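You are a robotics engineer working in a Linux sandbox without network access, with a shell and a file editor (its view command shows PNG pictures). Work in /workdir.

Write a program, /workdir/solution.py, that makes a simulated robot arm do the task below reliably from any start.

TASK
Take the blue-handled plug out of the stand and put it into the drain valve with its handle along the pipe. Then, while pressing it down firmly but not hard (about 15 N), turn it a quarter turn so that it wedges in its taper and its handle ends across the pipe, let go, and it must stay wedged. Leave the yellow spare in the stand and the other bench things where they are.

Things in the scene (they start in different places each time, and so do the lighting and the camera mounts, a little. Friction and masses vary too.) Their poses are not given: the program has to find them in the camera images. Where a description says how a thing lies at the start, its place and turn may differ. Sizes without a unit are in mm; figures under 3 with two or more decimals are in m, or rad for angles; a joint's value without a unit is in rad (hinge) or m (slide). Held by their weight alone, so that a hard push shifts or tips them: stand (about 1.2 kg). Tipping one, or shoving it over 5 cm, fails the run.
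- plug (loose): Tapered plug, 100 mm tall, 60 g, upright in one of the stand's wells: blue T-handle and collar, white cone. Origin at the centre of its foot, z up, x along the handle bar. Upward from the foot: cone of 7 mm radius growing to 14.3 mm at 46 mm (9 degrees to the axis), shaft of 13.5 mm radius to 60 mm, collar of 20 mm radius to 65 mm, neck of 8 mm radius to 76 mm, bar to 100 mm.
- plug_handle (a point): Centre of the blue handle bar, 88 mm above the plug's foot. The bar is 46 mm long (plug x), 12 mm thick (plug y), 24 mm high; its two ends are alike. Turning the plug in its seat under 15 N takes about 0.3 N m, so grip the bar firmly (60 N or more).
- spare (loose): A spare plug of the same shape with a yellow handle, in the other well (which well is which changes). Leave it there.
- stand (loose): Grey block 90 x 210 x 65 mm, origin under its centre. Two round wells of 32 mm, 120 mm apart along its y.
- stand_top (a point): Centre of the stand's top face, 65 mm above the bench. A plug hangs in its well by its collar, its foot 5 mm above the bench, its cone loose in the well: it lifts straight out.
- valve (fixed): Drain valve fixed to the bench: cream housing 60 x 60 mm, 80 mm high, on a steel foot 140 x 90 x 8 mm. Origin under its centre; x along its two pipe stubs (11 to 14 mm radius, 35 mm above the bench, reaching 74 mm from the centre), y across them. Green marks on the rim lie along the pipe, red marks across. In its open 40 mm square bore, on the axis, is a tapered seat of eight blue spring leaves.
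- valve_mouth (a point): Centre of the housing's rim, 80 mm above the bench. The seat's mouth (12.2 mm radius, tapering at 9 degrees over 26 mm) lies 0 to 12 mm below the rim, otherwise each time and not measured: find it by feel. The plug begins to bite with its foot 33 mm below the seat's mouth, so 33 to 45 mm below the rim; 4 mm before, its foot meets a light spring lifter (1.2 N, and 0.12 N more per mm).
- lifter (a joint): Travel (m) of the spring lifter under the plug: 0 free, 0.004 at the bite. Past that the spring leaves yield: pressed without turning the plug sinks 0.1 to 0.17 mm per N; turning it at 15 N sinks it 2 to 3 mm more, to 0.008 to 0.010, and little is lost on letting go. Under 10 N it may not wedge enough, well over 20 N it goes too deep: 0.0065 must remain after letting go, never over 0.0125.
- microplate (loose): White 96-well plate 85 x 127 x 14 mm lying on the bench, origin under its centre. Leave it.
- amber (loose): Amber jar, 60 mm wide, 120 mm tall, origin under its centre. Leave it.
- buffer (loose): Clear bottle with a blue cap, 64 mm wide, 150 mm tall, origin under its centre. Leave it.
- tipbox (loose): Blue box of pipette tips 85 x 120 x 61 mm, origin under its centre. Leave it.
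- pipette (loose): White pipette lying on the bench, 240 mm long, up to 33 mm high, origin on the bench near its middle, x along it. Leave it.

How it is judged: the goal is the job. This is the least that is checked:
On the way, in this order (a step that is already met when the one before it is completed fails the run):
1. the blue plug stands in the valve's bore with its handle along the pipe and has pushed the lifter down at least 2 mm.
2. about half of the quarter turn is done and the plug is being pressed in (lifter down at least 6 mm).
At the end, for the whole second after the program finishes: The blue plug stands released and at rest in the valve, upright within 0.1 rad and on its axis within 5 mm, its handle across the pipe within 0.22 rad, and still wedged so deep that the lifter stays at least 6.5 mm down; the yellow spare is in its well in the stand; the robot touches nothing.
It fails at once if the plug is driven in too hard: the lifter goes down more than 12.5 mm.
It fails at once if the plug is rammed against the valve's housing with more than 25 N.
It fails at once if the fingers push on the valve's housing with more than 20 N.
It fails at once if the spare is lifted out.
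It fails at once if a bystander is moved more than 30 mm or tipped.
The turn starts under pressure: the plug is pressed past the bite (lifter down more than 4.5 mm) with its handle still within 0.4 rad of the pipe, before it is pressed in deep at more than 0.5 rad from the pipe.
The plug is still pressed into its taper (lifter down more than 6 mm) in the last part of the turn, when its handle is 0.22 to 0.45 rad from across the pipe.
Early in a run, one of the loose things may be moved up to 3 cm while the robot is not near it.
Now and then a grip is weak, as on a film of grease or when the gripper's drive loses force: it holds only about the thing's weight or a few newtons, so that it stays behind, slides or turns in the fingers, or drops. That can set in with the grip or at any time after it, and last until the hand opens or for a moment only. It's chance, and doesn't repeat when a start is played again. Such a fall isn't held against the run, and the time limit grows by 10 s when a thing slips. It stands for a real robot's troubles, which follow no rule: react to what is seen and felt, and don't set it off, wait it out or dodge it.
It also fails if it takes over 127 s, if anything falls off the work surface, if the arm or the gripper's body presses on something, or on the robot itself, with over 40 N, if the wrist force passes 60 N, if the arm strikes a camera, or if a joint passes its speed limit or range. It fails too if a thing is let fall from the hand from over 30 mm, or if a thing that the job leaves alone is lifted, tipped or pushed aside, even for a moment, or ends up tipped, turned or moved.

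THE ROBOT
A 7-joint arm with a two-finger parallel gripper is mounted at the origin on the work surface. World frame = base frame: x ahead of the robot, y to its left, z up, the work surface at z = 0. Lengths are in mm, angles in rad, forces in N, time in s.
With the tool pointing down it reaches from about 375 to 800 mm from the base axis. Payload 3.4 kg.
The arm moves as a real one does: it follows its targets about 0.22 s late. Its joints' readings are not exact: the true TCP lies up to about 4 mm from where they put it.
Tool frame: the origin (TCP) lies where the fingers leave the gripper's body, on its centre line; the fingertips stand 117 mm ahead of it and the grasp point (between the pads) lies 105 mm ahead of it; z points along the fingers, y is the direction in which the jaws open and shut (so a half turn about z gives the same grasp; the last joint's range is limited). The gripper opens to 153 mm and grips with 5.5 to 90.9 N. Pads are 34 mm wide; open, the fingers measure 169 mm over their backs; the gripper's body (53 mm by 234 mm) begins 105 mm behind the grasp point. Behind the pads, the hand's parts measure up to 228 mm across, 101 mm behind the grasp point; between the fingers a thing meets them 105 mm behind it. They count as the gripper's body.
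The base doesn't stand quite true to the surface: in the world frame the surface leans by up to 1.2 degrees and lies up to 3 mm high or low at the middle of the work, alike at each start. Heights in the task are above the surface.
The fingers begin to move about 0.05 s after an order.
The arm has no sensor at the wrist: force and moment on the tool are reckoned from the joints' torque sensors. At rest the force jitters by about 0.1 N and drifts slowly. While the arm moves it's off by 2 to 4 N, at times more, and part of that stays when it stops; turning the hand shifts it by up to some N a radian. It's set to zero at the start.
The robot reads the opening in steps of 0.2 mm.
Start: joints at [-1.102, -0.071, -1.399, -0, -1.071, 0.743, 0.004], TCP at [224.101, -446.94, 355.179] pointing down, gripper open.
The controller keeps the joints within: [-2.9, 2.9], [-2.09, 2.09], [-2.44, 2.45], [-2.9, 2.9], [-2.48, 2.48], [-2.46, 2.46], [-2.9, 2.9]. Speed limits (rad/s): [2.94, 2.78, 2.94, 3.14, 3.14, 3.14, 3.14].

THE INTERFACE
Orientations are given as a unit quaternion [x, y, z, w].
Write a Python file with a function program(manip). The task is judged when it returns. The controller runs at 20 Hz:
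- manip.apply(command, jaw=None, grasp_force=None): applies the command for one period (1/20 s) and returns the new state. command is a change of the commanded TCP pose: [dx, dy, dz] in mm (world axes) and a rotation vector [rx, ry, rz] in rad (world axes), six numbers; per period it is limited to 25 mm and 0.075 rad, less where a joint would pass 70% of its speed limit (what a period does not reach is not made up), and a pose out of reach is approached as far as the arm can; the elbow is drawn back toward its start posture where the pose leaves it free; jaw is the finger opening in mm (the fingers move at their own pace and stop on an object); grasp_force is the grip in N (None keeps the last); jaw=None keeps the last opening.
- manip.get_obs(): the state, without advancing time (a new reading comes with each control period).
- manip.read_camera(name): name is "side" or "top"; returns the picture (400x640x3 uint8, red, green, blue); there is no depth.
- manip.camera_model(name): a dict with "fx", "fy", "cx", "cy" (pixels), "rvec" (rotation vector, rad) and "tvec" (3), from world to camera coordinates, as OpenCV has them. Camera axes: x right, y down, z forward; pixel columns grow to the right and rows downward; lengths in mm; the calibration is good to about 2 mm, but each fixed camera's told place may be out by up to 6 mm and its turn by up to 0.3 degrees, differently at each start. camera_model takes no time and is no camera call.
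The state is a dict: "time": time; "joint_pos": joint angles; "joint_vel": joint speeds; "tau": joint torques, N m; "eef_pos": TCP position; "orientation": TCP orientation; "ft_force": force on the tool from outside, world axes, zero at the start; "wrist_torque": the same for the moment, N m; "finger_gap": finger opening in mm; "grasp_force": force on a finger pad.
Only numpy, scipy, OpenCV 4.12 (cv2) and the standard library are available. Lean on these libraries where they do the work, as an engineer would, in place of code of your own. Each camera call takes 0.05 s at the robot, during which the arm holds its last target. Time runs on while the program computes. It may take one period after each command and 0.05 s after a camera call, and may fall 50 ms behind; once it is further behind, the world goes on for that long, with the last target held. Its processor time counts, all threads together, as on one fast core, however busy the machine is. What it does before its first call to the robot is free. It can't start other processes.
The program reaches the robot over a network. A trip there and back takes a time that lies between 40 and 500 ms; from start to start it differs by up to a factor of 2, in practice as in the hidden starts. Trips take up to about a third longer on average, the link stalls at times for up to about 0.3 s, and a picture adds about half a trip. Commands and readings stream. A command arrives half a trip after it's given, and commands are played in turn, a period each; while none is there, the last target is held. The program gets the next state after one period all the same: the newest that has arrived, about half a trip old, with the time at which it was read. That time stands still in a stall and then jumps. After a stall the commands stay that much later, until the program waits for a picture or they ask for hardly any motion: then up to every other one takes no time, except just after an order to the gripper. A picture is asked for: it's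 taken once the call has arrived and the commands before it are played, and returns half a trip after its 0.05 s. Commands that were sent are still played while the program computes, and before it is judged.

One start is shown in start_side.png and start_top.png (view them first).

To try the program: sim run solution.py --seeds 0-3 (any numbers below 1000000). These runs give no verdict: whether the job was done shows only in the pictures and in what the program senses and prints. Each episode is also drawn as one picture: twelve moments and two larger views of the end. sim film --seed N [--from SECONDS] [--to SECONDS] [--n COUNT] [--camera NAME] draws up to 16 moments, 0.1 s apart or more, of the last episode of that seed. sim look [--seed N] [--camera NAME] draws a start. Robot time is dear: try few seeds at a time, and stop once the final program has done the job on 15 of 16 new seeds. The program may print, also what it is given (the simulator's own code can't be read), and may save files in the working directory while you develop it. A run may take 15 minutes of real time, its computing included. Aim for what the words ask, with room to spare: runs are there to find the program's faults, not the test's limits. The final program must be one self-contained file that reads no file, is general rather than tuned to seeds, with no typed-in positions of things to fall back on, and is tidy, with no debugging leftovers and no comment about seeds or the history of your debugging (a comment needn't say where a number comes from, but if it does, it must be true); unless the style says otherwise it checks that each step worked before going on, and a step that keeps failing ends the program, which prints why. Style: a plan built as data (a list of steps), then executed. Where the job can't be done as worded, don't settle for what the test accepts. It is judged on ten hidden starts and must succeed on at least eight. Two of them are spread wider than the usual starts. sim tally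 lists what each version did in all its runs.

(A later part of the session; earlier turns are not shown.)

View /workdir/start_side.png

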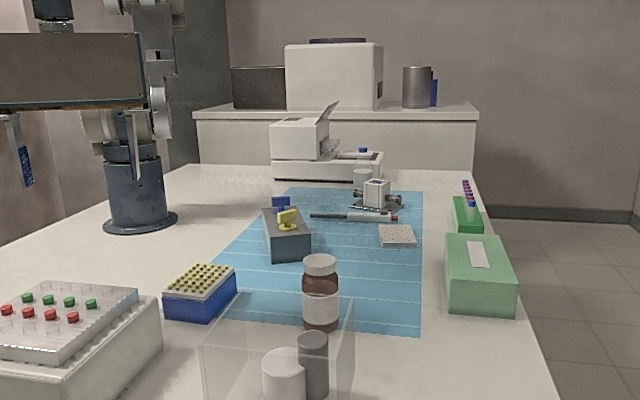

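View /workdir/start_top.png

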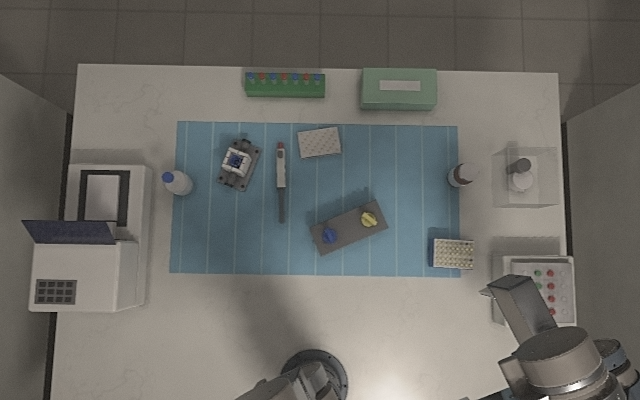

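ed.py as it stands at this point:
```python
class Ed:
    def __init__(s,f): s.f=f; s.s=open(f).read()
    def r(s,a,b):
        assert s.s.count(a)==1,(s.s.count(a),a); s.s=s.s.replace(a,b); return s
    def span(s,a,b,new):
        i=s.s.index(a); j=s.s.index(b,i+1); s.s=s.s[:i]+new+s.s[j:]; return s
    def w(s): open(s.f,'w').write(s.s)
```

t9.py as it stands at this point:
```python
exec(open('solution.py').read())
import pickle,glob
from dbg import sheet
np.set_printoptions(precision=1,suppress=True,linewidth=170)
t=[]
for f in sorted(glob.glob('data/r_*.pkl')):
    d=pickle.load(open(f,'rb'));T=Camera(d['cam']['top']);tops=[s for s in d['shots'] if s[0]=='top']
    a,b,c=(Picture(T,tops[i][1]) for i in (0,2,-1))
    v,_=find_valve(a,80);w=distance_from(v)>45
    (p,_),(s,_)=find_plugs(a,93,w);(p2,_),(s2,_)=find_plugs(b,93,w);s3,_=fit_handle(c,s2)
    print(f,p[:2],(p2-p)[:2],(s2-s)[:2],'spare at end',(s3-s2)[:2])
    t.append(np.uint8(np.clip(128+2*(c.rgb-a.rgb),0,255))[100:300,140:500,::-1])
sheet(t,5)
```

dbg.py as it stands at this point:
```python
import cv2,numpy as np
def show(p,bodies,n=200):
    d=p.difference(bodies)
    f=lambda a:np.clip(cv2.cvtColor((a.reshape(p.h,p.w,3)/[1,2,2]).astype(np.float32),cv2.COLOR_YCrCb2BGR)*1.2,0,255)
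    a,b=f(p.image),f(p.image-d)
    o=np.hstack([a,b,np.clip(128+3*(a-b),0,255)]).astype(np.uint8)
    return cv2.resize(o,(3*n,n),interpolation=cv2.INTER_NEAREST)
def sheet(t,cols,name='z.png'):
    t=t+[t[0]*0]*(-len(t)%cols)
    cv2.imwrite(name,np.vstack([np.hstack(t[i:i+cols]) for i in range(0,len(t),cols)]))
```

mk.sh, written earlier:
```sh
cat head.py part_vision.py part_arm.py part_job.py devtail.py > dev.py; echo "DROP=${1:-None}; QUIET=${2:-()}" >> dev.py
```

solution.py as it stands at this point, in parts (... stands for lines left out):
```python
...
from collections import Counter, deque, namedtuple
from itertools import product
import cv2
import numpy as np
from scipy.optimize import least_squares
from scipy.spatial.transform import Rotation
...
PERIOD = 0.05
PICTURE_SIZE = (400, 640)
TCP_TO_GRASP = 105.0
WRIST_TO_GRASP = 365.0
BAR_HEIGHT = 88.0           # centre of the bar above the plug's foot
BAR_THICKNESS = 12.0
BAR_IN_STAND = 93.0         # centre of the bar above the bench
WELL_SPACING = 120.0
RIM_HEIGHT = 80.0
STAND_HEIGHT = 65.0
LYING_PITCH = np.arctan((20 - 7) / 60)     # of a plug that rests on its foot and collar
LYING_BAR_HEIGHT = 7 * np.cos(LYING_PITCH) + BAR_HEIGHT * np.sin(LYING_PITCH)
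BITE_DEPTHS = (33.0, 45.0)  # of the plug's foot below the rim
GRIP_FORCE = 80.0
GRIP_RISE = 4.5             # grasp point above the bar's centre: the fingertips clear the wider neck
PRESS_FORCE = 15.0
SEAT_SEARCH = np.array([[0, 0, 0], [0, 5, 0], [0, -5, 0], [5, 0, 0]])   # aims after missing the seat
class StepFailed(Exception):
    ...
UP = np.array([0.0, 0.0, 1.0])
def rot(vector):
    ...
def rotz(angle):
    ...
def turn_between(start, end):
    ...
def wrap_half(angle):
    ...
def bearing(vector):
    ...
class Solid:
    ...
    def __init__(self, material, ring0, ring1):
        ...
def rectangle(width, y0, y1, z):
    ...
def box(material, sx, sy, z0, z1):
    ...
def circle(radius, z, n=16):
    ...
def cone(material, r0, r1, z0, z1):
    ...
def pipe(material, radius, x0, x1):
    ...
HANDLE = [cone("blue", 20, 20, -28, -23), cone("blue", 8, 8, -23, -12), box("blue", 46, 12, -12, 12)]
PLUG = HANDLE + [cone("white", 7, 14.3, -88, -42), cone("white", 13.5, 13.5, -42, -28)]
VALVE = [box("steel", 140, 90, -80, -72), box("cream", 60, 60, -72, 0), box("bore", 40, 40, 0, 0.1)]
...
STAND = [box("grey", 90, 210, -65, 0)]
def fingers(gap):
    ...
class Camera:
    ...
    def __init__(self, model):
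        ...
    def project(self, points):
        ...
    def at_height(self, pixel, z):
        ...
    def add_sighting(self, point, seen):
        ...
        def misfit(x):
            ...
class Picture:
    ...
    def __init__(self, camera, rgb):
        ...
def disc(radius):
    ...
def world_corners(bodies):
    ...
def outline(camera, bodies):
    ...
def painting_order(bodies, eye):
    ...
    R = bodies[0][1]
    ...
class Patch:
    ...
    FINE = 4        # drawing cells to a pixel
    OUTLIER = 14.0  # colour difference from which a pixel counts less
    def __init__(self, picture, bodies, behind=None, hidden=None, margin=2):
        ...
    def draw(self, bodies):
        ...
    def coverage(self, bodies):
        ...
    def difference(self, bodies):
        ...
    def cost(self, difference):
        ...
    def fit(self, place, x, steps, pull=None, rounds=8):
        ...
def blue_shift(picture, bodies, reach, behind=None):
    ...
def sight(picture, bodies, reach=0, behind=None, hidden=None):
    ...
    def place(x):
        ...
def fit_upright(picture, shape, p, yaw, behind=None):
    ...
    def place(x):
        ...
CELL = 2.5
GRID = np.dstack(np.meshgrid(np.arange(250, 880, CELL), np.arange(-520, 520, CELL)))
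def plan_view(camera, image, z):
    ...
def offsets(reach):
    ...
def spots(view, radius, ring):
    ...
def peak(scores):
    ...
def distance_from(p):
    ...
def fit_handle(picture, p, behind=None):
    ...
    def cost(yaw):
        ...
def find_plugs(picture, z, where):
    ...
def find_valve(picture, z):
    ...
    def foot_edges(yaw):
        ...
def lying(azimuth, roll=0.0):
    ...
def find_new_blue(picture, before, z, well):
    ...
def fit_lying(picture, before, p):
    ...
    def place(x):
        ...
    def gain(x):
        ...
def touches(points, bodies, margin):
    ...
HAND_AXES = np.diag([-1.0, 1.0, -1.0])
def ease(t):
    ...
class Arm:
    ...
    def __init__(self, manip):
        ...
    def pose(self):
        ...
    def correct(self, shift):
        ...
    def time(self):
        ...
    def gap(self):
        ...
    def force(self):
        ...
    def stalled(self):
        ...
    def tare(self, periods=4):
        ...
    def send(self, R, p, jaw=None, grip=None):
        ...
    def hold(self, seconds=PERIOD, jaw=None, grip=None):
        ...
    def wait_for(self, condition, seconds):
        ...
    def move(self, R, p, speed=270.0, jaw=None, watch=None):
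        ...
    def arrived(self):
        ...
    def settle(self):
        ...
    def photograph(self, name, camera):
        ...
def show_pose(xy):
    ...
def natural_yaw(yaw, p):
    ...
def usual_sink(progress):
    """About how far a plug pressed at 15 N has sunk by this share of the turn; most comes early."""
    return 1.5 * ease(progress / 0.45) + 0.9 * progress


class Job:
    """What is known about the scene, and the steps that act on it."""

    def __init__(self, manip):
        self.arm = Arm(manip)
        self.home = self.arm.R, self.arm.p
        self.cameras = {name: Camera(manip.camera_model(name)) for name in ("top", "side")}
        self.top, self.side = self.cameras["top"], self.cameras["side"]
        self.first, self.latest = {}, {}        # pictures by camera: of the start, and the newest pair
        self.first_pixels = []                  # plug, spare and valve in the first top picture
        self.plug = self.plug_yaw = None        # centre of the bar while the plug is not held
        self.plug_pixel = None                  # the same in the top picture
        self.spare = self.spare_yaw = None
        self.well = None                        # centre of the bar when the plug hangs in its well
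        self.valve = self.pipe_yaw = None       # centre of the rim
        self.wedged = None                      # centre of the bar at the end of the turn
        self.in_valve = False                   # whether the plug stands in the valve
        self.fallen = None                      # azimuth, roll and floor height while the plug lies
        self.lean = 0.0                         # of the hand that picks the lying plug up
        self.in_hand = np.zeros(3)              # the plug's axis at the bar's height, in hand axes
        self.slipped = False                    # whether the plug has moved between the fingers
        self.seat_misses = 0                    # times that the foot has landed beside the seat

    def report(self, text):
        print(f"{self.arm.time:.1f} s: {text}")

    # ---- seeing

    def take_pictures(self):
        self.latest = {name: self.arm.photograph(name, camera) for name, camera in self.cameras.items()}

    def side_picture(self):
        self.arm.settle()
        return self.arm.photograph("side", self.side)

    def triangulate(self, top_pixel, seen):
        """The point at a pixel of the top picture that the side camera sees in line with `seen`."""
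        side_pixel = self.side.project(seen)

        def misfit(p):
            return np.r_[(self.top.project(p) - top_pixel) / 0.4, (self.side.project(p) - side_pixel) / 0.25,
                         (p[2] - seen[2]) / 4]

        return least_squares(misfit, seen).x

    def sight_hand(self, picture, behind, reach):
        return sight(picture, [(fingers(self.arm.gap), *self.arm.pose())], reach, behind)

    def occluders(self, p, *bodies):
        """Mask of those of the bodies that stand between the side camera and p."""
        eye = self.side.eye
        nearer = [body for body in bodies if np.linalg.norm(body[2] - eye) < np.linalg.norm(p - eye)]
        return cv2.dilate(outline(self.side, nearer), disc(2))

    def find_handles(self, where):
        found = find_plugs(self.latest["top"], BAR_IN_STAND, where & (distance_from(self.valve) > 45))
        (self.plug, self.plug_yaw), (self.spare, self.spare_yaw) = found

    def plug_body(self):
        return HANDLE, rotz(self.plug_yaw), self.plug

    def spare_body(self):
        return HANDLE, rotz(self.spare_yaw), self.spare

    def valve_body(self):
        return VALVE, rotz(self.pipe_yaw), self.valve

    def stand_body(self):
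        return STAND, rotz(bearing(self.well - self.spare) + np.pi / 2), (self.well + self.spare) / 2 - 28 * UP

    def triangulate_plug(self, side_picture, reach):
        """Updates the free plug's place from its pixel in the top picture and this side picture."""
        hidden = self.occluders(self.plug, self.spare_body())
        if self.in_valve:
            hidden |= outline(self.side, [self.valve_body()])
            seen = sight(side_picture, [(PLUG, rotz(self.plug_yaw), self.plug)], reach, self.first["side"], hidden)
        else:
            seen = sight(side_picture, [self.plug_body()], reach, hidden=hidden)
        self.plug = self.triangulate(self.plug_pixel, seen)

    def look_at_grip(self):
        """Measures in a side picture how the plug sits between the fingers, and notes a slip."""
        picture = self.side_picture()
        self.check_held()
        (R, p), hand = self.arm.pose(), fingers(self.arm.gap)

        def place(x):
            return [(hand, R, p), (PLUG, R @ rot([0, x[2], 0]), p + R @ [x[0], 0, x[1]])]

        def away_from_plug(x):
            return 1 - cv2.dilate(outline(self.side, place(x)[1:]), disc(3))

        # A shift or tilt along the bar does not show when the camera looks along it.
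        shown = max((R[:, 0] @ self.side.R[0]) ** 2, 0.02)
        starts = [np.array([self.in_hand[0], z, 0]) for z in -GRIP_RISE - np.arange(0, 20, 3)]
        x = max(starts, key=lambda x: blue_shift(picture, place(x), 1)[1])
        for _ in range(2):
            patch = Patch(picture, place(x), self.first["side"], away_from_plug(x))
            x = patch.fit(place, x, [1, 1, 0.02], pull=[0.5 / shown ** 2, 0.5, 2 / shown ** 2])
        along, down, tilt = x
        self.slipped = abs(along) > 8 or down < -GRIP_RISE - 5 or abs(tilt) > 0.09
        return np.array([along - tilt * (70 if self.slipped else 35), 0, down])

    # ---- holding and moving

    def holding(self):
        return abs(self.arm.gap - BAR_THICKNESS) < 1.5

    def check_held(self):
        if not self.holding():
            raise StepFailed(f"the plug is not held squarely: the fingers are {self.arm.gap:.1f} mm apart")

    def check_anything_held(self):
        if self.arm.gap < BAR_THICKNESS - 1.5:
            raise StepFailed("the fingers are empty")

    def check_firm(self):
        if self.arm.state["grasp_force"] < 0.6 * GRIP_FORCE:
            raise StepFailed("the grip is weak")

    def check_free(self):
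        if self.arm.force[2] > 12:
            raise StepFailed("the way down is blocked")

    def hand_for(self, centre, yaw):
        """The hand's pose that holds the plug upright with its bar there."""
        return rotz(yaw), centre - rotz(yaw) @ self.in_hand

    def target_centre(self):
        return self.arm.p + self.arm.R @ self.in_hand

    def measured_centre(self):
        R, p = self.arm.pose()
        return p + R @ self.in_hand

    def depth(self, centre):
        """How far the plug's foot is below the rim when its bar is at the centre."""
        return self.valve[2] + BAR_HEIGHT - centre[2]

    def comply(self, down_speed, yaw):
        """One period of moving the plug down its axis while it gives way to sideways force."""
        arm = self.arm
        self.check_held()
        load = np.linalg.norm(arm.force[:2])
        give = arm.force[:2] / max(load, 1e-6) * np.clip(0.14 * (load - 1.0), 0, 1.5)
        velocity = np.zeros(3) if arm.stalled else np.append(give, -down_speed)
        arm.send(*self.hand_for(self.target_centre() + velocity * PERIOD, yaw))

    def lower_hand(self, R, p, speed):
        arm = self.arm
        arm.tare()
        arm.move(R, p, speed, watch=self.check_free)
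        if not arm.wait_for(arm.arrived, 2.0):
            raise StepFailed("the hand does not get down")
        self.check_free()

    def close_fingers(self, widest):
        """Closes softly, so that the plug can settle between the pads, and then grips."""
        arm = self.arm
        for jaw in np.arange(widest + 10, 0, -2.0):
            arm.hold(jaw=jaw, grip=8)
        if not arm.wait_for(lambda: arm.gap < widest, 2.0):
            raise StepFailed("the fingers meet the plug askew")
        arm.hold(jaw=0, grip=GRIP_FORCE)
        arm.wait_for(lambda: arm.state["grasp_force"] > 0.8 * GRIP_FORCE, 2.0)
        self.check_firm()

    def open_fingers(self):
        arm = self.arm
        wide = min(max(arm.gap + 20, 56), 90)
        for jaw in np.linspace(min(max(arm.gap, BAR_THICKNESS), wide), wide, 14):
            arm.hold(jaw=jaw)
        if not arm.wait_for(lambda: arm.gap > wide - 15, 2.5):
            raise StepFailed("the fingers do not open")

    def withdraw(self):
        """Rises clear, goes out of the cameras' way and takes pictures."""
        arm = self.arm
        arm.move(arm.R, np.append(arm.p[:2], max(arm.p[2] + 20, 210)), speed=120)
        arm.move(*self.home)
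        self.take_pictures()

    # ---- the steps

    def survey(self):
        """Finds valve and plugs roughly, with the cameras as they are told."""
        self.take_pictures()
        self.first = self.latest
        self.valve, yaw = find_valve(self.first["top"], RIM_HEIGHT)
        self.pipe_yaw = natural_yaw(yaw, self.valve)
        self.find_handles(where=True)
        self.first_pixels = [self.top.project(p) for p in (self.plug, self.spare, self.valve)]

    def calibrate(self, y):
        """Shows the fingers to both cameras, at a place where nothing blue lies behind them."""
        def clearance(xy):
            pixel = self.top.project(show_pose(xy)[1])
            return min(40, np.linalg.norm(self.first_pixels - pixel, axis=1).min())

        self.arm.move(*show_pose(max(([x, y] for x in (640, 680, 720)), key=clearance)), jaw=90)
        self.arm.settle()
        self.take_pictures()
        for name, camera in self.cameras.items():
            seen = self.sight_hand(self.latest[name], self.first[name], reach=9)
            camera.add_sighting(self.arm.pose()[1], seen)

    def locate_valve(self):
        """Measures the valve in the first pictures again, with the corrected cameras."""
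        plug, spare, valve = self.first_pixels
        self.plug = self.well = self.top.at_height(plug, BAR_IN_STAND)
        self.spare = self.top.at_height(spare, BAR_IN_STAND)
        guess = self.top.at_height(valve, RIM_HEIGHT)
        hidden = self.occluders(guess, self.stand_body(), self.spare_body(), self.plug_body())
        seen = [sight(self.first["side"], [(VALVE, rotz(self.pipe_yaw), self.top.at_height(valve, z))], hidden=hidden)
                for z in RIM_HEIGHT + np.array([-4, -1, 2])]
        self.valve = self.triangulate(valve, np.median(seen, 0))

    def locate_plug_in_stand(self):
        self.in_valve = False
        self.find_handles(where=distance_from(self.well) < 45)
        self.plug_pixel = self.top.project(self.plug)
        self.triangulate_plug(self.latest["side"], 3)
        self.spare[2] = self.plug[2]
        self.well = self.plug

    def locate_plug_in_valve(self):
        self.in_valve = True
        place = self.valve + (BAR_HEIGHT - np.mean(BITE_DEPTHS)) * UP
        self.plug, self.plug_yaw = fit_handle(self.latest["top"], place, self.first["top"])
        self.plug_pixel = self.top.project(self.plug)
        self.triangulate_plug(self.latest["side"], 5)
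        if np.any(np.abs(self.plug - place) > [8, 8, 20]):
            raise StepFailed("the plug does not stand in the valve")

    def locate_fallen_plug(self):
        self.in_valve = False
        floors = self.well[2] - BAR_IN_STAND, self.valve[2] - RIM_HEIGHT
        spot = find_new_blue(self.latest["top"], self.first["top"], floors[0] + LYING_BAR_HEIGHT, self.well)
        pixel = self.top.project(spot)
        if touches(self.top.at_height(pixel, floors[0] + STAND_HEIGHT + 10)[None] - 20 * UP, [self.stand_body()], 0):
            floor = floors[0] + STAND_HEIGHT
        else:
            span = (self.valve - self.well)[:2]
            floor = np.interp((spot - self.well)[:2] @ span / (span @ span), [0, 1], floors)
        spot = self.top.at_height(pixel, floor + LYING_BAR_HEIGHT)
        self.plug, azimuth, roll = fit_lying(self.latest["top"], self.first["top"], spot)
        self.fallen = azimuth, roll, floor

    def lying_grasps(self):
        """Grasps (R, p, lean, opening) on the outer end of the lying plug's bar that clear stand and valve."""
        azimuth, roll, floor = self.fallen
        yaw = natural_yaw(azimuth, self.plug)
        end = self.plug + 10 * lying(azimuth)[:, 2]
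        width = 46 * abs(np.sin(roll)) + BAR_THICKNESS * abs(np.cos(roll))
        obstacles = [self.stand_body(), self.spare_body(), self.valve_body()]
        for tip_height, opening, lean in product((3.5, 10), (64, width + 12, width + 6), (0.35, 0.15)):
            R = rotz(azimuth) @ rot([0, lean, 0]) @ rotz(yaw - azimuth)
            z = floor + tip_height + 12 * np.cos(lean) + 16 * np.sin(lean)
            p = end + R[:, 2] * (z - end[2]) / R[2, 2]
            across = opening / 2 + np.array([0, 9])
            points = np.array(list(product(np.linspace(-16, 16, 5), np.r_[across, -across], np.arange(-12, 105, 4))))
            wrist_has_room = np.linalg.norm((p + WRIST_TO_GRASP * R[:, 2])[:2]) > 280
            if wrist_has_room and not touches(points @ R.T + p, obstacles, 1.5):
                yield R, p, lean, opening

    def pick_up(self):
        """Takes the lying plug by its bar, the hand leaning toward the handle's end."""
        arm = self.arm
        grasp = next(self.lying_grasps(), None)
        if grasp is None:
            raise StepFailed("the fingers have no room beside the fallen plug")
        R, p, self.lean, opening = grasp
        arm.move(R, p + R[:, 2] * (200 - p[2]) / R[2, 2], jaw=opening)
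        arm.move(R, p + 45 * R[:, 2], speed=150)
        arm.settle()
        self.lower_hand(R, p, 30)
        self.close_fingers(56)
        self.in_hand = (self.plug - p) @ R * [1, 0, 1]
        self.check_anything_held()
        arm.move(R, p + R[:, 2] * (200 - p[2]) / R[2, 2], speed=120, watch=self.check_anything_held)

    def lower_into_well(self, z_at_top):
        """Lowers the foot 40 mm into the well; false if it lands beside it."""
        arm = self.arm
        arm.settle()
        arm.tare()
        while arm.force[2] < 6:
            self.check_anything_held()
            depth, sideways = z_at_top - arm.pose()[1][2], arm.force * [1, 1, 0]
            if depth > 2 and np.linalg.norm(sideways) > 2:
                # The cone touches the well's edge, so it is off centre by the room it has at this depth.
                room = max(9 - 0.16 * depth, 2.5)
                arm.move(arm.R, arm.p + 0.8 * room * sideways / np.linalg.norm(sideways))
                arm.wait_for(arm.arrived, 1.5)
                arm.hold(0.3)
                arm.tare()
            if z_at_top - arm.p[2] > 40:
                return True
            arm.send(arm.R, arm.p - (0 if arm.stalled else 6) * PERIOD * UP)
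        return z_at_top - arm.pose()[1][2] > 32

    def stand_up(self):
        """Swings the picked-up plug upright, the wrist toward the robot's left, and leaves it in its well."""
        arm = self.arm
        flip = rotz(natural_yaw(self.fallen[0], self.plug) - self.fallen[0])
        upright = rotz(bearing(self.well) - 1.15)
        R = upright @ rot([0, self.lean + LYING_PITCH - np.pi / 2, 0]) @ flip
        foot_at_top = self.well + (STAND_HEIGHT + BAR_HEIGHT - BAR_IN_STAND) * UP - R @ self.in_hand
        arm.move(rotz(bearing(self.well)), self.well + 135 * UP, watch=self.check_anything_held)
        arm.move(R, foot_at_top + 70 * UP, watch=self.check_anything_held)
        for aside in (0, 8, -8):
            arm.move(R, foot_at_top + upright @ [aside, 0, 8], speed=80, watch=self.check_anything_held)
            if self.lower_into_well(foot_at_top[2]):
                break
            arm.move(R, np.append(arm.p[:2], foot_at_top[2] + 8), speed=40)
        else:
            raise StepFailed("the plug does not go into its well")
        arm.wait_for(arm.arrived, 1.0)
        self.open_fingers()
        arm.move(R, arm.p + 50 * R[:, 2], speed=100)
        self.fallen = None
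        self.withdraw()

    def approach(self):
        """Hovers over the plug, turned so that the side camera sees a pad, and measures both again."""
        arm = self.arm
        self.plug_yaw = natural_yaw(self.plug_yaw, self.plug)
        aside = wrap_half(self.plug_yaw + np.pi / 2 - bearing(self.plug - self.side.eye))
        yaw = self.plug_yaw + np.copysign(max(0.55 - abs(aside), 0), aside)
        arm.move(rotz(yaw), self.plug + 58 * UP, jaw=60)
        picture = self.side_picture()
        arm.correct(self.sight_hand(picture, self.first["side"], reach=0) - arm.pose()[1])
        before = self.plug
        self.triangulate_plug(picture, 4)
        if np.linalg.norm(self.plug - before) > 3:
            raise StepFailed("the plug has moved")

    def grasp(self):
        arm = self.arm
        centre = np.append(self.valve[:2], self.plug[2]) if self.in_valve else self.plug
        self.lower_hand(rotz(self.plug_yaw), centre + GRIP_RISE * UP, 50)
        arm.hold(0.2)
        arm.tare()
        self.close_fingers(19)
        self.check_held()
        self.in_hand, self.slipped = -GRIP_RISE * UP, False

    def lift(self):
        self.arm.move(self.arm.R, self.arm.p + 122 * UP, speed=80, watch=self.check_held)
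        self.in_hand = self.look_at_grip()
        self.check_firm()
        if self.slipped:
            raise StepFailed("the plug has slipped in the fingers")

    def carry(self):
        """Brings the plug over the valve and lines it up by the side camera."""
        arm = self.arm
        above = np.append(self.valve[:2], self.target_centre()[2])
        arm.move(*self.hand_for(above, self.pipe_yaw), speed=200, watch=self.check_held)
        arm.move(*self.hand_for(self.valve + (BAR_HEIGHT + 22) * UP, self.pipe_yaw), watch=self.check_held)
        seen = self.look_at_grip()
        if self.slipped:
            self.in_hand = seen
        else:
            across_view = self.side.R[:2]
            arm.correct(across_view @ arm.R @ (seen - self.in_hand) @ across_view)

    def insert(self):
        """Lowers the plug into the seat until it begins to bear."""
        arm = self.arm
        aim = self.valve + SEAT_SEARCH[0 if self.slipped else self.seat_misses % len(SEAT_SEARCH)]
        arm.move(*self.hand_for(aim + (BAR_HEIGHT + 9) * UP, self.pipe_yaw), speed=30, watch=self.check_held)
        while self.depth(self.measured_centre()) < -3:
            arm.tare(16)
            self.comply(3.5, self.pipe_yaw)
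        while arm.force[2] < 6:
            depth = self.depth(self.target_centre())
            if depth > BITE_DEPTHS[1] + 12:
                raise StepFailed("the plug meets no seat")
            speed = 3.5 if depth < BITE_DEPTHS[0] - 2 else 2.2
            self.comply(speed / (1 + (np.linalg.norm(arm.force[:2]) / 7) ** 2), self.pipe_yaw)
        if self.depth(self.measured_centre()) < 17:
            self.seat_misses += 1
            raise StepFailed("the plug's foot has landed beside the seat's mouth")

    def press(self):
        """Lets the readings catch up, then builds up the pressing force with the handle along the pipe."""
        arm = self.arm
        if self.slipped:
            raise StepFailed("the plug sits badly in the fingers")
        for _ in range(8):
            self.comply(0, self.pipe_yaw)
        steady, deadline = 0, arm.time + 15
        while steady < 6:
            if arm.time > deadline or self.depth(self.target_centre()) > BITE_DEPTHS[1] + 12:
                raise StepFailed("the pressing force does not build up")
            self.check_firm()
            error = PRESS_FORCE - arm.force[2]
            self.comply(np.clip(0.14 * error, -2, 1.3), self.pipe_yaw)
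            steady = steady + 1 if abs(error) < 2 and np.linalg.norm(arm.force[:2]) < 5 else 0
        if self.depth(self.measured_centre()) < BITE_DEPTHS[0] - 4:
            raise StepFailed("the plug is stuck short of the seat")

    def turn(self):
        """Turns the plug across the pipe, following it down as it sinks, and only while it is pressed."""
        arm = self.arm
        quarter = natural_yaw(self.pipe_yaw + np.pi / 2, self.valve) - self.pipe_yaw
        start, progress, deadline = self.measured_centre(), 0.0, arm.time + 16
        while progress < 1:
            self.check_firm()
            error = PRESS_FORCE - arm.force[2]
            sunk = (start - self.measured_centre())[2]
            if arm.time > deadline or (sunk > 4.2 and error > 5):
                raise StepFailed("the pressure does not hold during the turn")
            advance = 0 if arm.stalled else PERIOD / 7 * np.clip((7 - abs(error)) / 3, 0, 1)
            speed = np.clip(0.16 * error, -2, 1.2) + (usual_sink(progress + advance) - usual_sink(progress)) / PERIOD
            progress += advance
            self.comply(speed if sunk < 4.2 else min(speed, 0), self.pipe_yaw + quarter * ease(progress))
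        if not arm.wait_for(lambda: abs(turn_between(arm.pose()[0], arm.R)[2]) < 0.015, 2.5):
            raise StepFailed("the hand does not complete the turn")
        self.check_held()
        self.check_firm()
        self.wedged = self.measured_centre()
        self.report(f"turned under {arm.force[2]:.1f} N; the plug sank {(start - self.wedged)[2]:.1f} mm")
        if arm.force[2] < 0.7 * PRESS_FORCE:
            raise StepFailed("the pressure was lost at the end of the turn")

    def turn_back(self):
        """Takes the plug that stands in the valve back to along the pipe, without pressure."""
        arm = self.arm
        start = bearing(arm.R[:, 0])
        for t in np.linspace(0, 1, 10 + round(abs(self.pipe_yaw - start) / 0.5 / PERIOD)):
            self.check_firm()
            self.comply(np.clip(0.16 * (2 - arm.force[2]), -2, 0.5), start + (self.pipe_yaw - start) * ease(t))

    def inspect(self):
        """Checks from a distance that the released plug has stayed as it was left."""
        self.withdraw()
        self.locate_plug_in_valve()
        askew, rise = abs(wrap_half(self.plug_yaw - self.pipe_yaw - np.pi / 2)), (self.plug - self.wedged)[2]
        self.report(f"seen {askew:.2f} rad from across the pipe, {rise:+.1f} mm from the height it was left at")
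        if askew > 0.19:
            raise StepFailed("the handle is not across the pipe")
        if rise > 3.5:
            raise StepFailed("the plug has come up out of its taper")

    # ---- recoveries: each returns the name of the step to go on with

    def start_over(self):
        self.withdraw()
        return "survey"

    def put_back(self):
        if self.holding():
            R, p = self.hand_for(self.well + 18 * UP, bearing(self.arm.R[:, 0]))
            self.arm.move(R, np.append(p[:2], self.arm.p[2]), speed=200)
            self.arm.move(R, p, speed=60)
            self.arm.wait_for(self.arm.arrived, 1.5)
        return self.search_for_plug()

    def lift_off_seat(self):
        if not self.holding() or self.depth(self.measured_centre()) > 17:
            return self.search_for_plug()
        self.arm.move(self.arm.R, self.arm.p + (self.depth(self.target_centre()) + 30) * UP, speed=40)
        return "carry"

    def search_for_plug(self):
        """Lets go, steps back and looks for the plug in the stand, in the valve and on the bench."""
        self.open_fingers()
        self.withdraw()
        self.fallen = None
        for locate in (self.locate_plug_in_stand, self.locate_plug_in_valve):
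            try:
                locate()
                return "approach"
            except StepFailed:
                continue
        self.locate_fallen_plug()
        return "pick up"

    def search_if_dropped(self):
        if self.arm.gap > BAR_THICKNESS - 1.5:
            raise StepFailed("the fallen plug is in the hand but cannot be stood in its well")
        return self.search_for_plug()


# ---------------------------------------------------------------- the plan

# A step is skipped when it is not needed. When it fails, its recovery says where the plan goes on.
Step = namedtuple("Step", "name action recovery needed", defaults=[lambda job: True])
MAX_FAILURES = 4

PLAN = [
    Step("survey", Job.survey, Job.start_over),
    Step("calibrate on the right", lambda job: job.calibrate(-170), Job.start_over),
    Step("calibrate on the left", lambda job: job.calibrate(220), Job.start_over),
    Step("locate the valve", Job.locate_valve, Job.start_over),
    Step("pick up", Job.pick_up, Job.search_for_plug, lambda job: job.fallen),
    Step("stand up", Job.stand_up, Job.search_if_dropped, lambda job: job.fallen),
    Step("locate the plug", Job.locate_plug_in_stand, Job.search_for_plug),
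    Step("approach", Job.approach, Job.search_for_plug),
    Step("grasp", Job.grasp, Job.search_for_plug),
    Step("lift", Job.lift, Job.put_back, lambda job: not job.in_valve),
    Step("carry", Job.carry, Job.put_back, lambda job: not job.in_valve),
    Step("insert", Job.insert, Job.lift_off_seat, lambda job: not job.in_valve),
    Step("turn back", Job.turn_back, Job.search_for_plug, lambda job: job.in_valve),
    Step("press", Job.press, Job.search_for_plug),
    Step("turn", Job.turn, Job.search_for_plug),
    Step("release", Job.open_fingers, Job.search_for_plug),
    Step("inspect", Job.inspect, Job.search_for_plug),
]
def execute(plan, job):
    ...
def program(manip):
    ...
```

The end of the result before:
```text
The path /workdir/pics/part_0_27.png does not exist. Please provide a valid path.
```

```bash
cd /workdir; python3 - <<'E'
from ed import Ed
e=Ed('part_arm.py')
e.r('''        distance = np.linalg.norm((end - start) * [1, max(start[0], end[0]), 1])
''','''        wrist_travel = np.linalg.norm(p - self.p + WRIST_TO_GRASP * (R[:, 2] - self.R[:, 2]))
        distance = max(np.linalg.norm((end - start) * [1, max(start[0], end[0]), 1]), wrist_travel)
''')
e.w()
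e=Ed('part_job.py')
e.r('''        arm.move(R, p + R[:, 2] * (200 - p[2]) / R[2, 2], jaw=opening)
        arm.move(R, p + 45 * R[:, 2], speed=150)
        arm.settle()
''','''        near = p + 40 * R[:, 2]
        above = np.append(near[:2], 190)
        arm.move(R, above, jaw=opening)
        arm.settle()
        arm.move(R, near, speed=120)
''')
e.r('''        arm.move(R, p + R[:, 2] * (200 - p[2]) / R[2, 2], speed=120, watch=self.check_anything_held)
''','''        arm.move(R, above, speed=120, watch=self.check_anything_held)
''')
e.r('''self.well + 135 * UP, watch=self.check_anything_held)
        arm.move(R, foot_at_top + 70 * UP, watch=self.check_anything_held)
''','''self.well + 135 * UP, speed=170, watch=self.check_anything_held)
        arm.move(R, foot_at_top + 70 * UP, watch=self.check_anything_held)
        arm.settle()
''')
e.r('''speed=200, watch=self.check_held)
''','''speed=200, watch=self.check_held)
        arm.settle()
''')
e.r('''self.arm.p[2]), speed=200)
''','''self.arm.p[2]), speed=200)
            self.arm.settle()
''')
e.w()
E
cat head.py part_vision.py part_arm.py part_job.py | grep -v '^ *note(' > solution.py; sh mk.sh "('carry',12,12)" "('hand','blue','offset','valve','plug')"; sim run dev.py --seeds 27; OMP_NUM_THREADS=1 python3 t9.py 2>&1| grep -E "13613|Err"
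```

```text
seed 27: ran (114.07 s, 1.46 s of it while the program computed)
  peaks (forces smoothed over 0.04 s; joint_speed as a share of its limit): {'wrist_N': 18.86, 'joint_speed': 0.58}
  printed:
    17.0 grasp 11.78 [-0.15 -0.18 -0.81] 79.97
    19.4 grip [-0.65 -3.7   0.02] 0.47
    21.6 s: 'carry' failed: the plug is not held squarely: the fingers are 14.2 mm apart
    26.2 lying [681.22 156.94   0.53   0.38] 556.83
    26.2 pick [687.35 160.52  18.31] 0.35 64.0
    37.3 picked 11.63 [ 1.49  0.51 -0.8 ]
    69.6 grasp 11.78 [0.98 0.12 0.52] 80.0
    71.8 grip [-0.01 -3.84 -0.  ] 0.59
    76.4 grip [ 1.43 -3.15  0.04] 0.34
    96.2 contact 43.04 [0.81 2.84 6.15]
    98.4 pressed 43.93 [-0.64  1.53 13.6 ] [ 0.76  0.93 44.07]
    105.7 turned 46.98 3.05 [-2.97  0.11 18.31] [-0.39  2.84 41.02]
    105.7 s: turned under 18.3 N; the plug sank 3.1 mm
    110.9 inspect [ 1.   -3.56 -2.13] [ 0.6  -0.72 38.89] 0.01
    112.5 s: seen 0.01 rad from across the pipe, -2.1 mm from the height it was left at
    112.5 s: the plug is wedged in the valve with its handle across the pipe
    /workdir/data/r_13613.pkl
seed 27 drawn, picture: /workdir/pics/film_44_27.png
1 run
data/r_13613.pkl [580.9 -81.2] [ 0.4 -0.3] [ 0.4 -0.4] spare at end [-0.2  1.1]
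```

```bash
cd /workdir; python3 - <<'E'
import ast,re
s=open('solution.py').read();t=ast.parse(s)
names=[n.name for n in ast.walk(t) if isinstance(n,(ast.FunctionDef,ast.ClassDef))]+re.findall(r'^([A-Z_]+) =',s,re.M)+re.findall(r'self\.(\w+) =',s)
print([n for n in set(names) if len(re.findall(r'\b'+n+r'\b',s))<2], 'note(' in s, max(map(len,s.splitlines())))
E
sim run solution.py --seeds 100-103
```

```text
['program'] False 118
seed 100: ran (74.99 s, 1.11 s of it while the program computed)
  peaks (forces smoothed over 0.04 s; joint_speed as a share of its limit): {'wrist_N': 15.07, 'joint_speed': 0.4}
  printed:
    19.8 s: 'grasp' failed: the grip is weak
    67.4 s: turned under 15.3 N; the plug sank 3.0 mm
    73.4 s: seen 0.04 rad from across the pipe, -1.5 mm from the height it was left at
    73.4 s: the plug is wedged in the valve with its handle across the pipe
seed 101: ran (72.69 s, 1.02 s of it while the program computed)
  peaks (forces smoothed over 0.04 s; joint_speed as a share of its limit): {'wrist_N': 18.11, 'joint_speed': 0.37}
  printed:
    17.7 s: 'grasp' failed: the grip is weak
    65.4 s: turned under 15.5 N; the plug sank 3.2 mm
    71.2 s: seen 0.01 rad from across the pipe, -0.1 mm from the height it was left at
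    71.2 s: the plug is wedged in the valve with its handle across the pipe
seed 102: ran (104.35 s, 1.56 s of it while the program computed)
  peaks (forces smoothed over 0.04 s; joint_speed as a share of its limit): {'wrist_N': 15.97, 'joint_speed': 0.27}
  printed:
    20.2 s: 'lift' failed: the grip is weak
    36.3 s: 'grasp' failed: the grip is weak
    50.0 s: 'grasp' failed: the grip is weak
    96.4 s: turned under 14.9 N; the plug sank 2.9 mm
    102.8 s: seen 0.01 rad from across the pipe, -1.0 mm from the height it was left at
    102.8 s: the plug is wedged in the valve with its handle across the pipe
seed 103: ran (61.32 s, 0.91 s of it while the program computed)
  peaks (forces smoothed over 0.04 s; joint_speed as a share of its limit): {'wrist_N': 14.92, 'joint_speed': 0.28}
  printed:
    53.0 s: turned under 15.2 N; the plug sank 3.0 mm
    59.8 s: seen 0.00 rad from across the pipe, +0.2 mm from the height it was left at
    59.8 s: the plug is wedged in the valve with its handle across the pipe
seed 100 drawn, picture: /workdir/pics/film_48_100.png
seed 101 drawn, picture: /workdir/pics/film_48_101.png
seed 102 drawn, picture: /workdir/pics/film_48_102.png
seed 103 drawn, picture: /workdir/pics/film_48_103.png
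4 run
```

```bash
cd /workdir; python3 - <<'E'
from ed import Ed
e=Ed('part_job.py')
e.r("    def put_back(self):",'''    def regrip(self):
        if not self.holding():
            return self.search_for_plug()
        self.open_fingers()
        return "approach"

    def put_back(self):''')
e.r("Job.grasp, Job.search_for_plug","Job.grasp, Job.regrip").r("MAX_FAILURES = 4","MAX_FAILURES = 5")
e.w()
E
cat head.py part_vision.py part_arm.py part_job.py | grep -v '^ *note(' > solution.py; sim run solution.py --seeds 200-207
```

```text
seed 200: ran (59.17 s, 0.88 s of it while the program computed)
  peaks (forces smoothed over 0.04 s; joint_speed as a share of its limit): {'wrist_N': 15.32, 'joint_speed': 0.35}
  printed:
    51.4 s: turned under 14.5 N; the plug sank 2.9 mm
    57.6 s: seen 0.06 rad from across the pipe, -1.7 mm from the height it was left at
    57.6 s: the plug is wedged in the valve with its handle across the pipe
seed 201: ran (61.14 s, 1.06 s of it while the program computed)
  peaks (forces smoothed over 0.04 s; joint_speed as a share of its limit): {'wrist_N': 16.53, 'joint_speed': 0.29}
  printed:
    53.5 s: turned under 14.6 N; the plug sank 3.1 mm
    59.5 s: seen 0.02 rad from across the pipe, -1.7 mm from the height it was left at
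    59.5 s: the plug is wedged in the valve with its handle across the pipe
seed 202: ran (58.91 s, 0.99 s of it while the program computed)
  peaks (forces smoothed over 0.04 s; joint_speed as a share of its limit): {'wrist_N': 17.43, 'joint_speed': 0.31}
  printed:
    51.4 s: turned under 14.9 N; the plug sank 3.2 mm
    57.3 s: seen 0.04 rad from across the pipe, -1.4 mm from the height it was left at
    57.3 s: the plug is wedged in the valve with its handle across the pipe
seed 203: ran (56.18 s, 0.91 s of it while the program computed)
  peaks (forces smoothed over 0.04 s; joint_speed as a share of its limit): {'wrist_N': 15.48, 'joint_speed': 0.27}
  printed:
    49.0 s: turned under 14.4 N; the plug sank 2.9 mm
    54.6 s: seen 0.01 rad from across the pipe, -1.2 mm from the height it was left at
    54.6 s: the plug is wedged in the valve with its handle across the pipe
seed 204: ran (61.72 s, 0.93 s of it while the program computed)
  peaks (forces smoothed over 0.04 s; joint_speed as a share of its limit): {'wrist_N': 16.17, 'joint_speed': 0.25}
  printed:
    53.8 s: turned under 15.2 N; the plug sank 2.9 mm
    60.1 s: seen 0.02 rad from across the pipe, +0.1 mm from the height it was left at
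    60.1 s: the plug is wedged in the valve with its handle across the pipe
seed 205: ran (56.45 s, 0.9 s of it while the program computed)
  peaks (forces smoothed over 0.04 s; joint_speed as a share of its limit): {'wrist_N': 15.22, 'joint_speed': 0.28}
  printed:
    49.3 s: turned under 15.2 N; the plug sank 3.0 mm
    55.0 s: seen 0.02 rad from across the pipe, -0.3 mm from the height it was left at
    55.0 s: the plug is wedged in the valve with its handle across the pipe
seed 206: ran (59.3 s, 0.9 s of it while the program computed)
  peaks (forces smoothed over 0.04 s; joint_speed as a share of its limit): {'wrist_N': 16.04, 'joint_speed': 0.32}
  printed:
    50.7 s: turned under 16.1 N; the plug sank 2.9 mm
    57.7 s: seen 0.01 rad from across the pipe, -0.2 mm from the height it was left at
    57.7 s: the plug is wedged in the valve with its handle across the pipe
seed 207: ran (56.0 s, 0.93 s of it while the program computed)
  peaks (forces smoothed over 0.04 s; joint_speed as a share of its limit): {'wrist_N': 17.04, 'joint_speed': 0.27}
  printed:
    48.4 s: turned under 14.0 N; the plug sank 2.9 mm
    54.5 s: seen 0.08 rad from across the pipe, -0.3 mm from the height it was left at
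    54.5 s: the plug is wedged in the valve with its handle across the pipe
seed 200 drawn, picture: /workdir/pics/film_56_200.png
seed 201 drawn, picture: /workdir/pics/film_56_201.png
seed 202 drawn, picture: /workdir/pics/film_56_202.png
seed 203 drawn, picture: /workdir/pics/film_56_203.png
seed 204 drawn, picture: /workdir/pics/film_56_204.png
seed 205 drawn, picture: /workdir/pics/film_56_205.png
seed 206 drawn, picture: /workdir/pics/film_56_206.png
seed 207 drawn, picture: /workdir/pics/film_56_207.png
8 run
```

```bash
cd /workdir; sim run solution.py --seeds 208-215; python3 - <<'E'
import cv2,glob,numpy as np
from dbg import sheet
t=[]
for s in range(200,216):
    im=cv2.imread(glob.glob(f'pics/film_*_{s}.png')[0])[675:]
    c=cv2.resize(im[120:340,120:460],None,fx=1.5,fy=1.5,interpolation=cv2.INTER_CUBIC);cv2.putText(c,str(s),(5,20),0,.7,(0,255,255),2);t.append(c)
sheet(t,4)
E
```

View /workdir/z.png

```text
seed 208: ran (63.59 s, 1.14 s of it while the program computed)
  peaks (forces smoothed over 0.04 s; joint_speed as a share of its limit): {'wrist_N': 15.14, 'joint_speed': 0.29}
  printed:
    55.4 s: turned under 15.3 N; the plug sank 2.9 mm
    62.0 s: seen 0.04 rad from across the pipe, -1.4 mm from the height it was left at
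    62.0 s: the plug is wedged in the valve with its handle across the pipe
seed 209: ran (55.89 s, 0.95 s of it while the program computed)
  peaks (forces smoothed over 0.04 s; joint_speed as a share of its limit): {'wrist_N': 15.31, 'joint_speed': 0.23}
  printed:
    48.3 s: turned under 15.1 N; the plug sank 2.9 mm
    54.4 s: seen 0.02 rad from across the pipe, -1.2 mm from the height it was left at
    54.4 s: the plug is wedged in the valve with its handle across the pipe
seed 210: ran (57.17 s, 0.96 s of it while the program computed)
  peaks (forces smoothed over 0.04 s; joint_speed as a share of its limit): {'wrist_N': 15.48, 'joint_speed': 0.28}
  printed:
    49.7 s: turned under 15.5 N; the plug sank 2.8 mm
    55.6 s: seen 0.11 rad from across the pipe, -0.1 mm from the height it was left at
    55.6 s: the plug is wedged in the valve with its handle across the pipe
seed 211: ran (63.16 s, 0.94 s of it while the program computed)
  peaks (forces smoothed over 0.04 s; joint_speed as a share of its limit): {'wrist_N': 15.0, 'joint_speed': 0.25}
  printed:
    54.9 s: turned under 15.6 N; the plug sank 2.7 mm
    61.6 s: seen 0.12 rad from across the pipe, -0.1 mm from the height it was left at
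    61.6 s: the plug is wedged in the valve with its handle across the pipe
seed 212: ran (56.24 s, 0.87 s of it while the program computed)
  peaks (forces smoothed over 0.04 s; joint_speed as a share of its limit): {'wrist_N': 16.81, 'joint_speed': 0.3}
  printed:
    48.5 s: turned under 14.8 N; the plug sank 3.1 mm
    54.7 s: seen 0.05 rad from across the pipe, -0.4 mm from the height it was left at
    54.7 s: the plug is wedged in the valve with its handle across the pipe
seed 213: ran (58.36 s, 0.88 s of it while the program computed)
  peaks (forces smoothed over 0.04 s; joint_speed as a share of its limit): {'wrist_N': 15.63, 'joint_speed': 0.32}
  printed:
    49.8 s: turned under 15.6 N; the plug sank 3.0 mm
    56.7 s: seen 0.01 rad from across the pipe, -2.3 mm from the height it was left at
    56.7 s: the plug is wedged in the valve with its handle across the pipe
seed 214: ran (56.27 s, 0.89 s of it while the program computed)
  peaks (forces smoothed over 0.04 s; joint_speed as a share of its limit): {'wrist_N': 16.57, 'joint_speed': 0.25}
  printed:
    48.5 s: turned under 15.3 N; the plug sank 3.0 mm
    54.8 s: seen 0.04 rad from across the pipe, -0.7 mm from the height it was left at
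    54.8 s: the plug is wedged in the valve with its handle across the pipe
seed 215: ran (104.59 s, 1.13 s of it while the program computed)
  peaks (forces smoothed over 0.04 s; joint_speed as a share of its limit): {'wrist_N': 17.95, 'joint_speed': 0.3}
  printed:
    45.6 s: 'press' failed: the grip is weak
    60.4 s: 'press' failed: the grip is weak
    75.6 s: 'grasp' failed: the grip is weak
    97.1 s: turned under 15.2 N; the plug sank 3.0 mm
    103.0 s: seen 0.02 rad from across the pipe, -1.1 mm from the height it was left at
    103.0 s: the plug is wedged in the valve with its handle across the pipe
seed 208 drawn, picture: /workdir/pics/film_64_208.png
seed 209 drawn, picture: /workdir/pics/film_64_209.png
seed 210 drawn, picture: /workdir/pics/film_64_210.png
seed 211 drawn, picture: /workdir/pics/film_64_211.png
seed 212 drawn, picture: /workdir/pics/film_64_212.png
seed 213 drawn, picture: /workdir/pics/film_64_213.png
seed 214 drawn, picture: /workdir/pics/film_64_214.png
seed 215 drawn, picture: /workdir/pics/film_64_215.png
8 run
```

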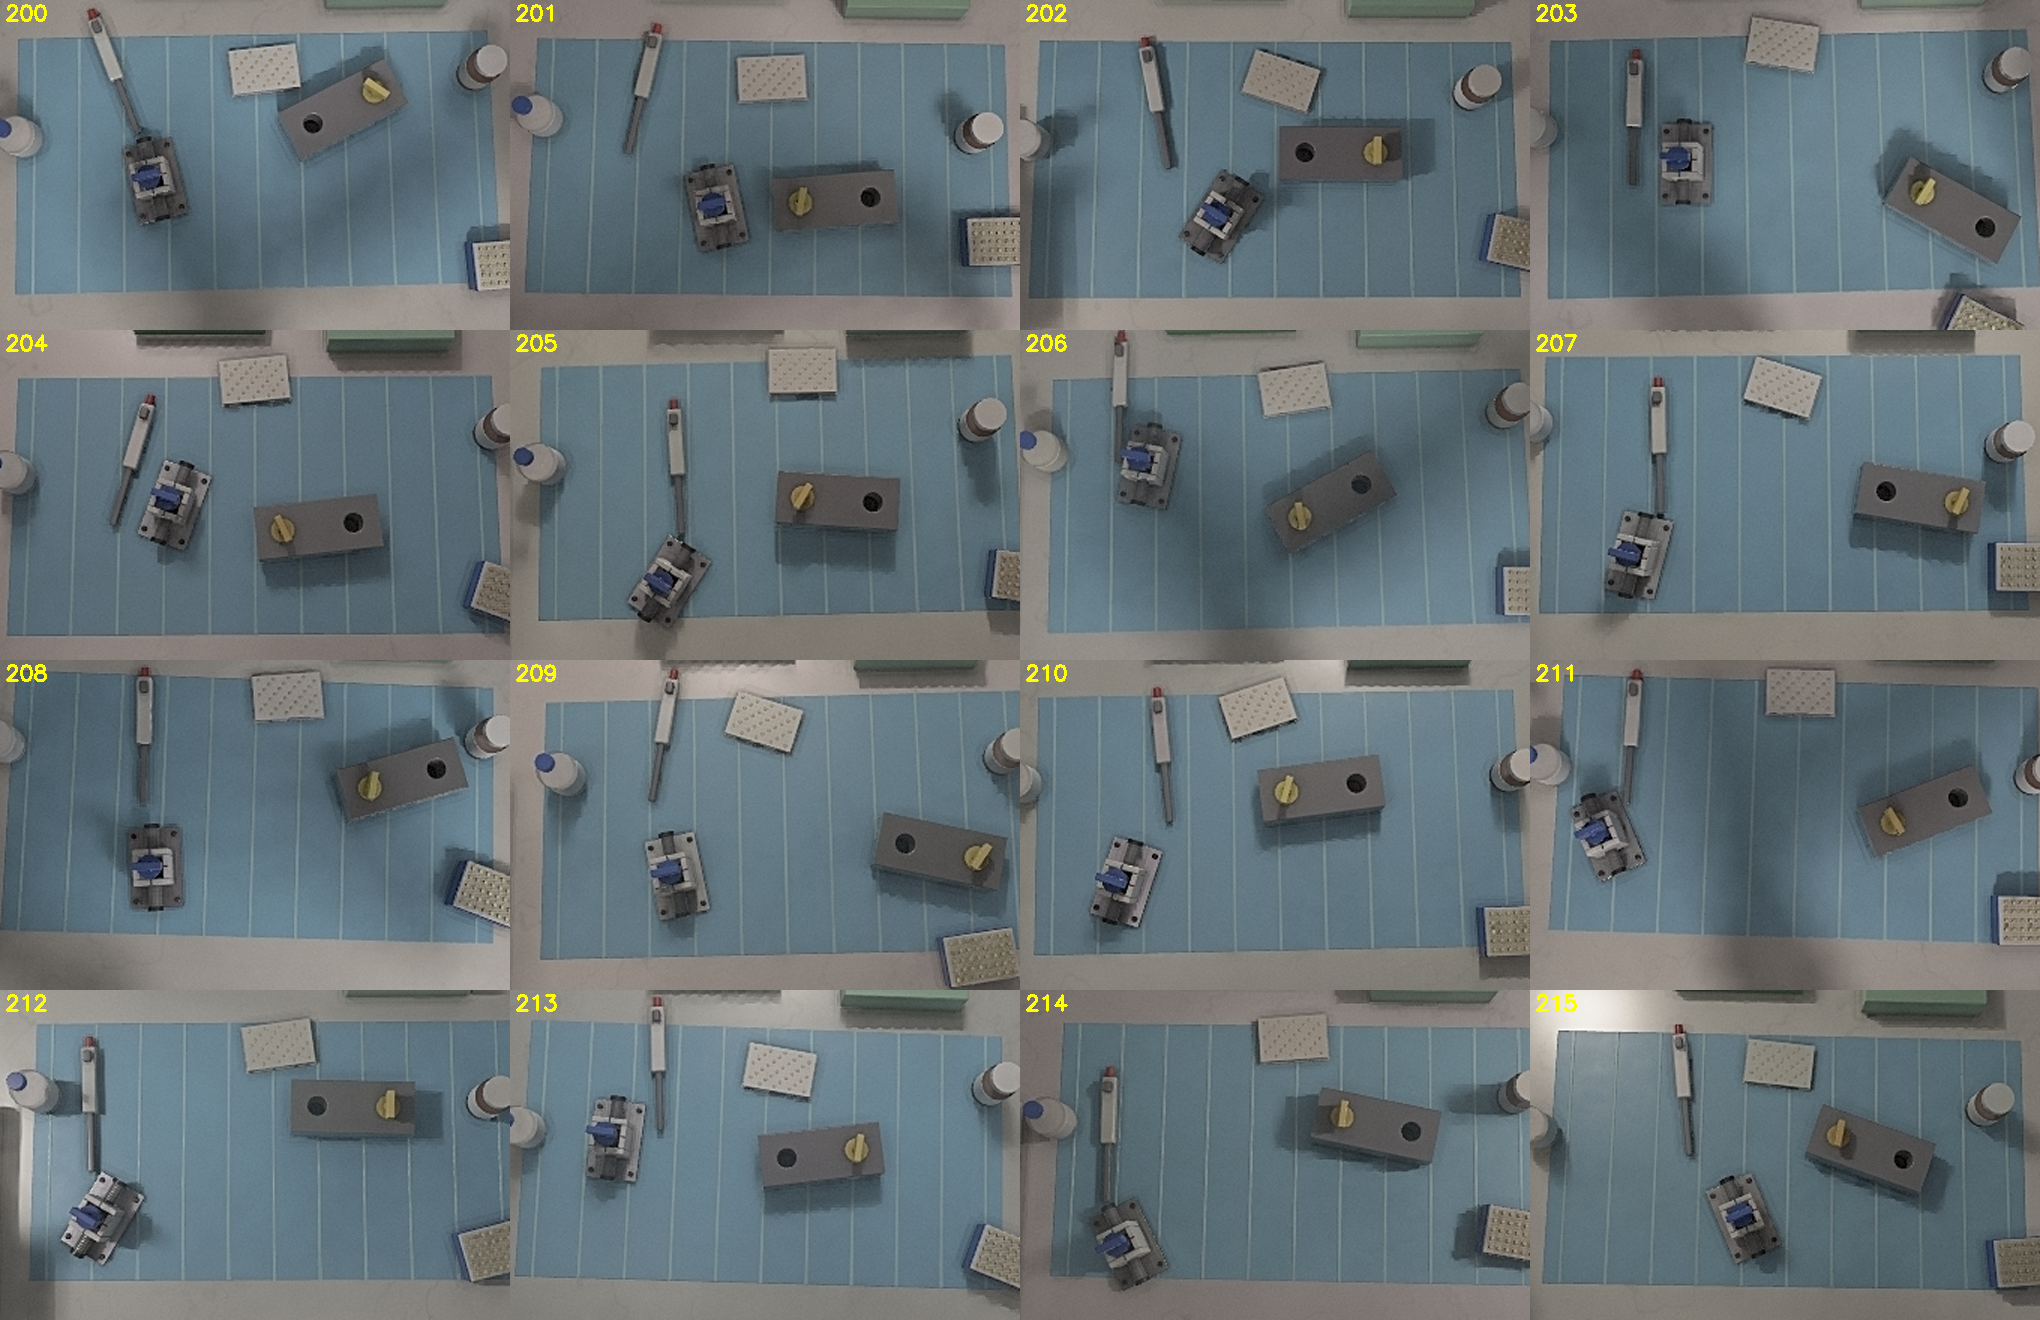

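```bash
cd /workdir; sim tally | tail -25; mkdir -p dev && mv cap.py dbg.py dev.py devtail.py ed.py ex*.py head.py kin.py m2.py mk.sh mont.py part_*.py t?.py tr.py v?.py vis.py z*.png data drops dev/ ; rm -rf __pycache__; ls; grep -nE "open\(|note|seed|pickle|debug" solution.py; sed -n 1,45p solution.py
```

```text
versions 1-6: 24 runs
version 7, dev.py: 4 runs, on seeds 12-15; peak wrist force 4 N, highest fall 140 mm, largest shift of a thing to be left alone 0 mm
version 8, dev.py: 2 runs, on seeds 13-14; peak wrist force 18 N, highest fall 207 mm, largest shift of a thing to be left alone 0 mm
version 9, dev.py: 6 runs, on seeds 16-21; peak wrist force 16 N, highest fall 0 mm, largest shift of a thing to be left alone 0 mm
version 10, dev.py: 1 runs, on seeds 22; peak wrist force 16 N, highest fall 70 mm, largest shift of a thing to be left alone 0 mm
version 11, dev.py: 1 runs, on seeds 23; peak wrist force 17 N, highest fall 40 mm, largest shift of a thing to be left alone 0 mm
version 12, dev.py: 1 runs, on seeds 24; peak wrist force 19 N, highest fall 0 mm, largest shift of a thing to be left alone 0 mm
version 13, dev.py: 1 runs, on seeds 25; peak wrist force 15 N, highest fall 0 mm, largest shift of a thing to be left alone 0 mm
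version 14, dev.py: 1 runs, on seeds 26; peak wrist force 17 N, highest fall 0 mm, largest shift of a thing to be left alone 0 mm
version 15, dev.py: 2 runs, on seeds 27-28; peak wrist force 30 N, highest fall 114 mm, largest shift of a thing to be left alone 0 mm
version 16, dev.py: 1 runs, on seeds 27; peak wrist force 19 N, highest fall 156 mm, largest shift of a thing to be left alone 0 mm
version 17, solution.py: 4 runs, on seeds 100-103; peak wrist force 18 N, highest fall 12 mm, largest shift of a thing to be left alone 0 mm
version 18, solution.py as it stands: 16 runs, on seeds 200-215; peak wrist force 18 N, highest fall 0 mm, largest shift of a thing to be left alone 0 mm
dev
pics
solution.py
start_side.png
start_top.png
496:        """Takes note that the hand is seen this far from where it was thought to be."""
671:        """Measures in a side picture how the plug sits between the fingers, and notes a slip."""
"""Takes the blue plug from the stand, seats it in the drain valve and wedges it with a quarter turn.

Both cameras are first corrected against the robot's own fingers, so that what they measure is in
the arm's coordinates. Poses come from fitting drawings of the known shapes to the pictures; the
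seat is found by feel. The job is the list PLAN at the end of this file.

Lengths are in mm, angles in rad, forces in N. "Hand axes" are the tool's axes turned so that z
points from the fingertips to the wrist: they equal the plug's axes when it is held squarely.
"""
from collections import Counter, deque, namedtuple
from itertools import product

import cv2
import numpy as np
from scipy.optimize import least_squares
from scipy.spatial.transform import Rotation

cv2.setNumThreads(1)

PERIOD = 0.05
PICTURE_SIZE = (400, 640)
TCP_TO_GRASP = 105.0
WRIST_TO_GRASP = 365.0

BAR_HEIGHT = 88.0           # centre of the bar above the plug's foot
BAR_THICKNESS = 12.0
BAR_IN_STAND = 93.0         # centre of the bar above the bench
WELL_SPACING = 120.0
RIM_HEIGHT = 80.0
STAND_HEIGHT = 65.0
LYING_PITCH = np.arctan((20 - 7) / 60)     # of a plug that rests on its foot and collar
LYING_BAR_HEIGHT = 7 * np.cos(LYING_PITCH) + BAR_HEIGHT * np.sin(LYING_PITCH)
BITE_DEPTHS = (33.0, 45.0)  # of the plug's foot below the rim

GRIP_FORCE = 80.0
GRIP_RISE = 4.5             # grasp point above the bar's centre: the fingertips clear the wider neck
PRESS_FORCE = 15.0
SEAT_SEARCH = np.array([[0, 0, 0], [0, 5, 0], [0, -5, 0], [5, 0, 0]])   # aims after missing the seat


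class StepFailed(Exception):
    """A step's check found that it did not work."""


# ---------------------------------------------------------------- geometry
mv: cannot stat 'tr.py': No such file or directory
```

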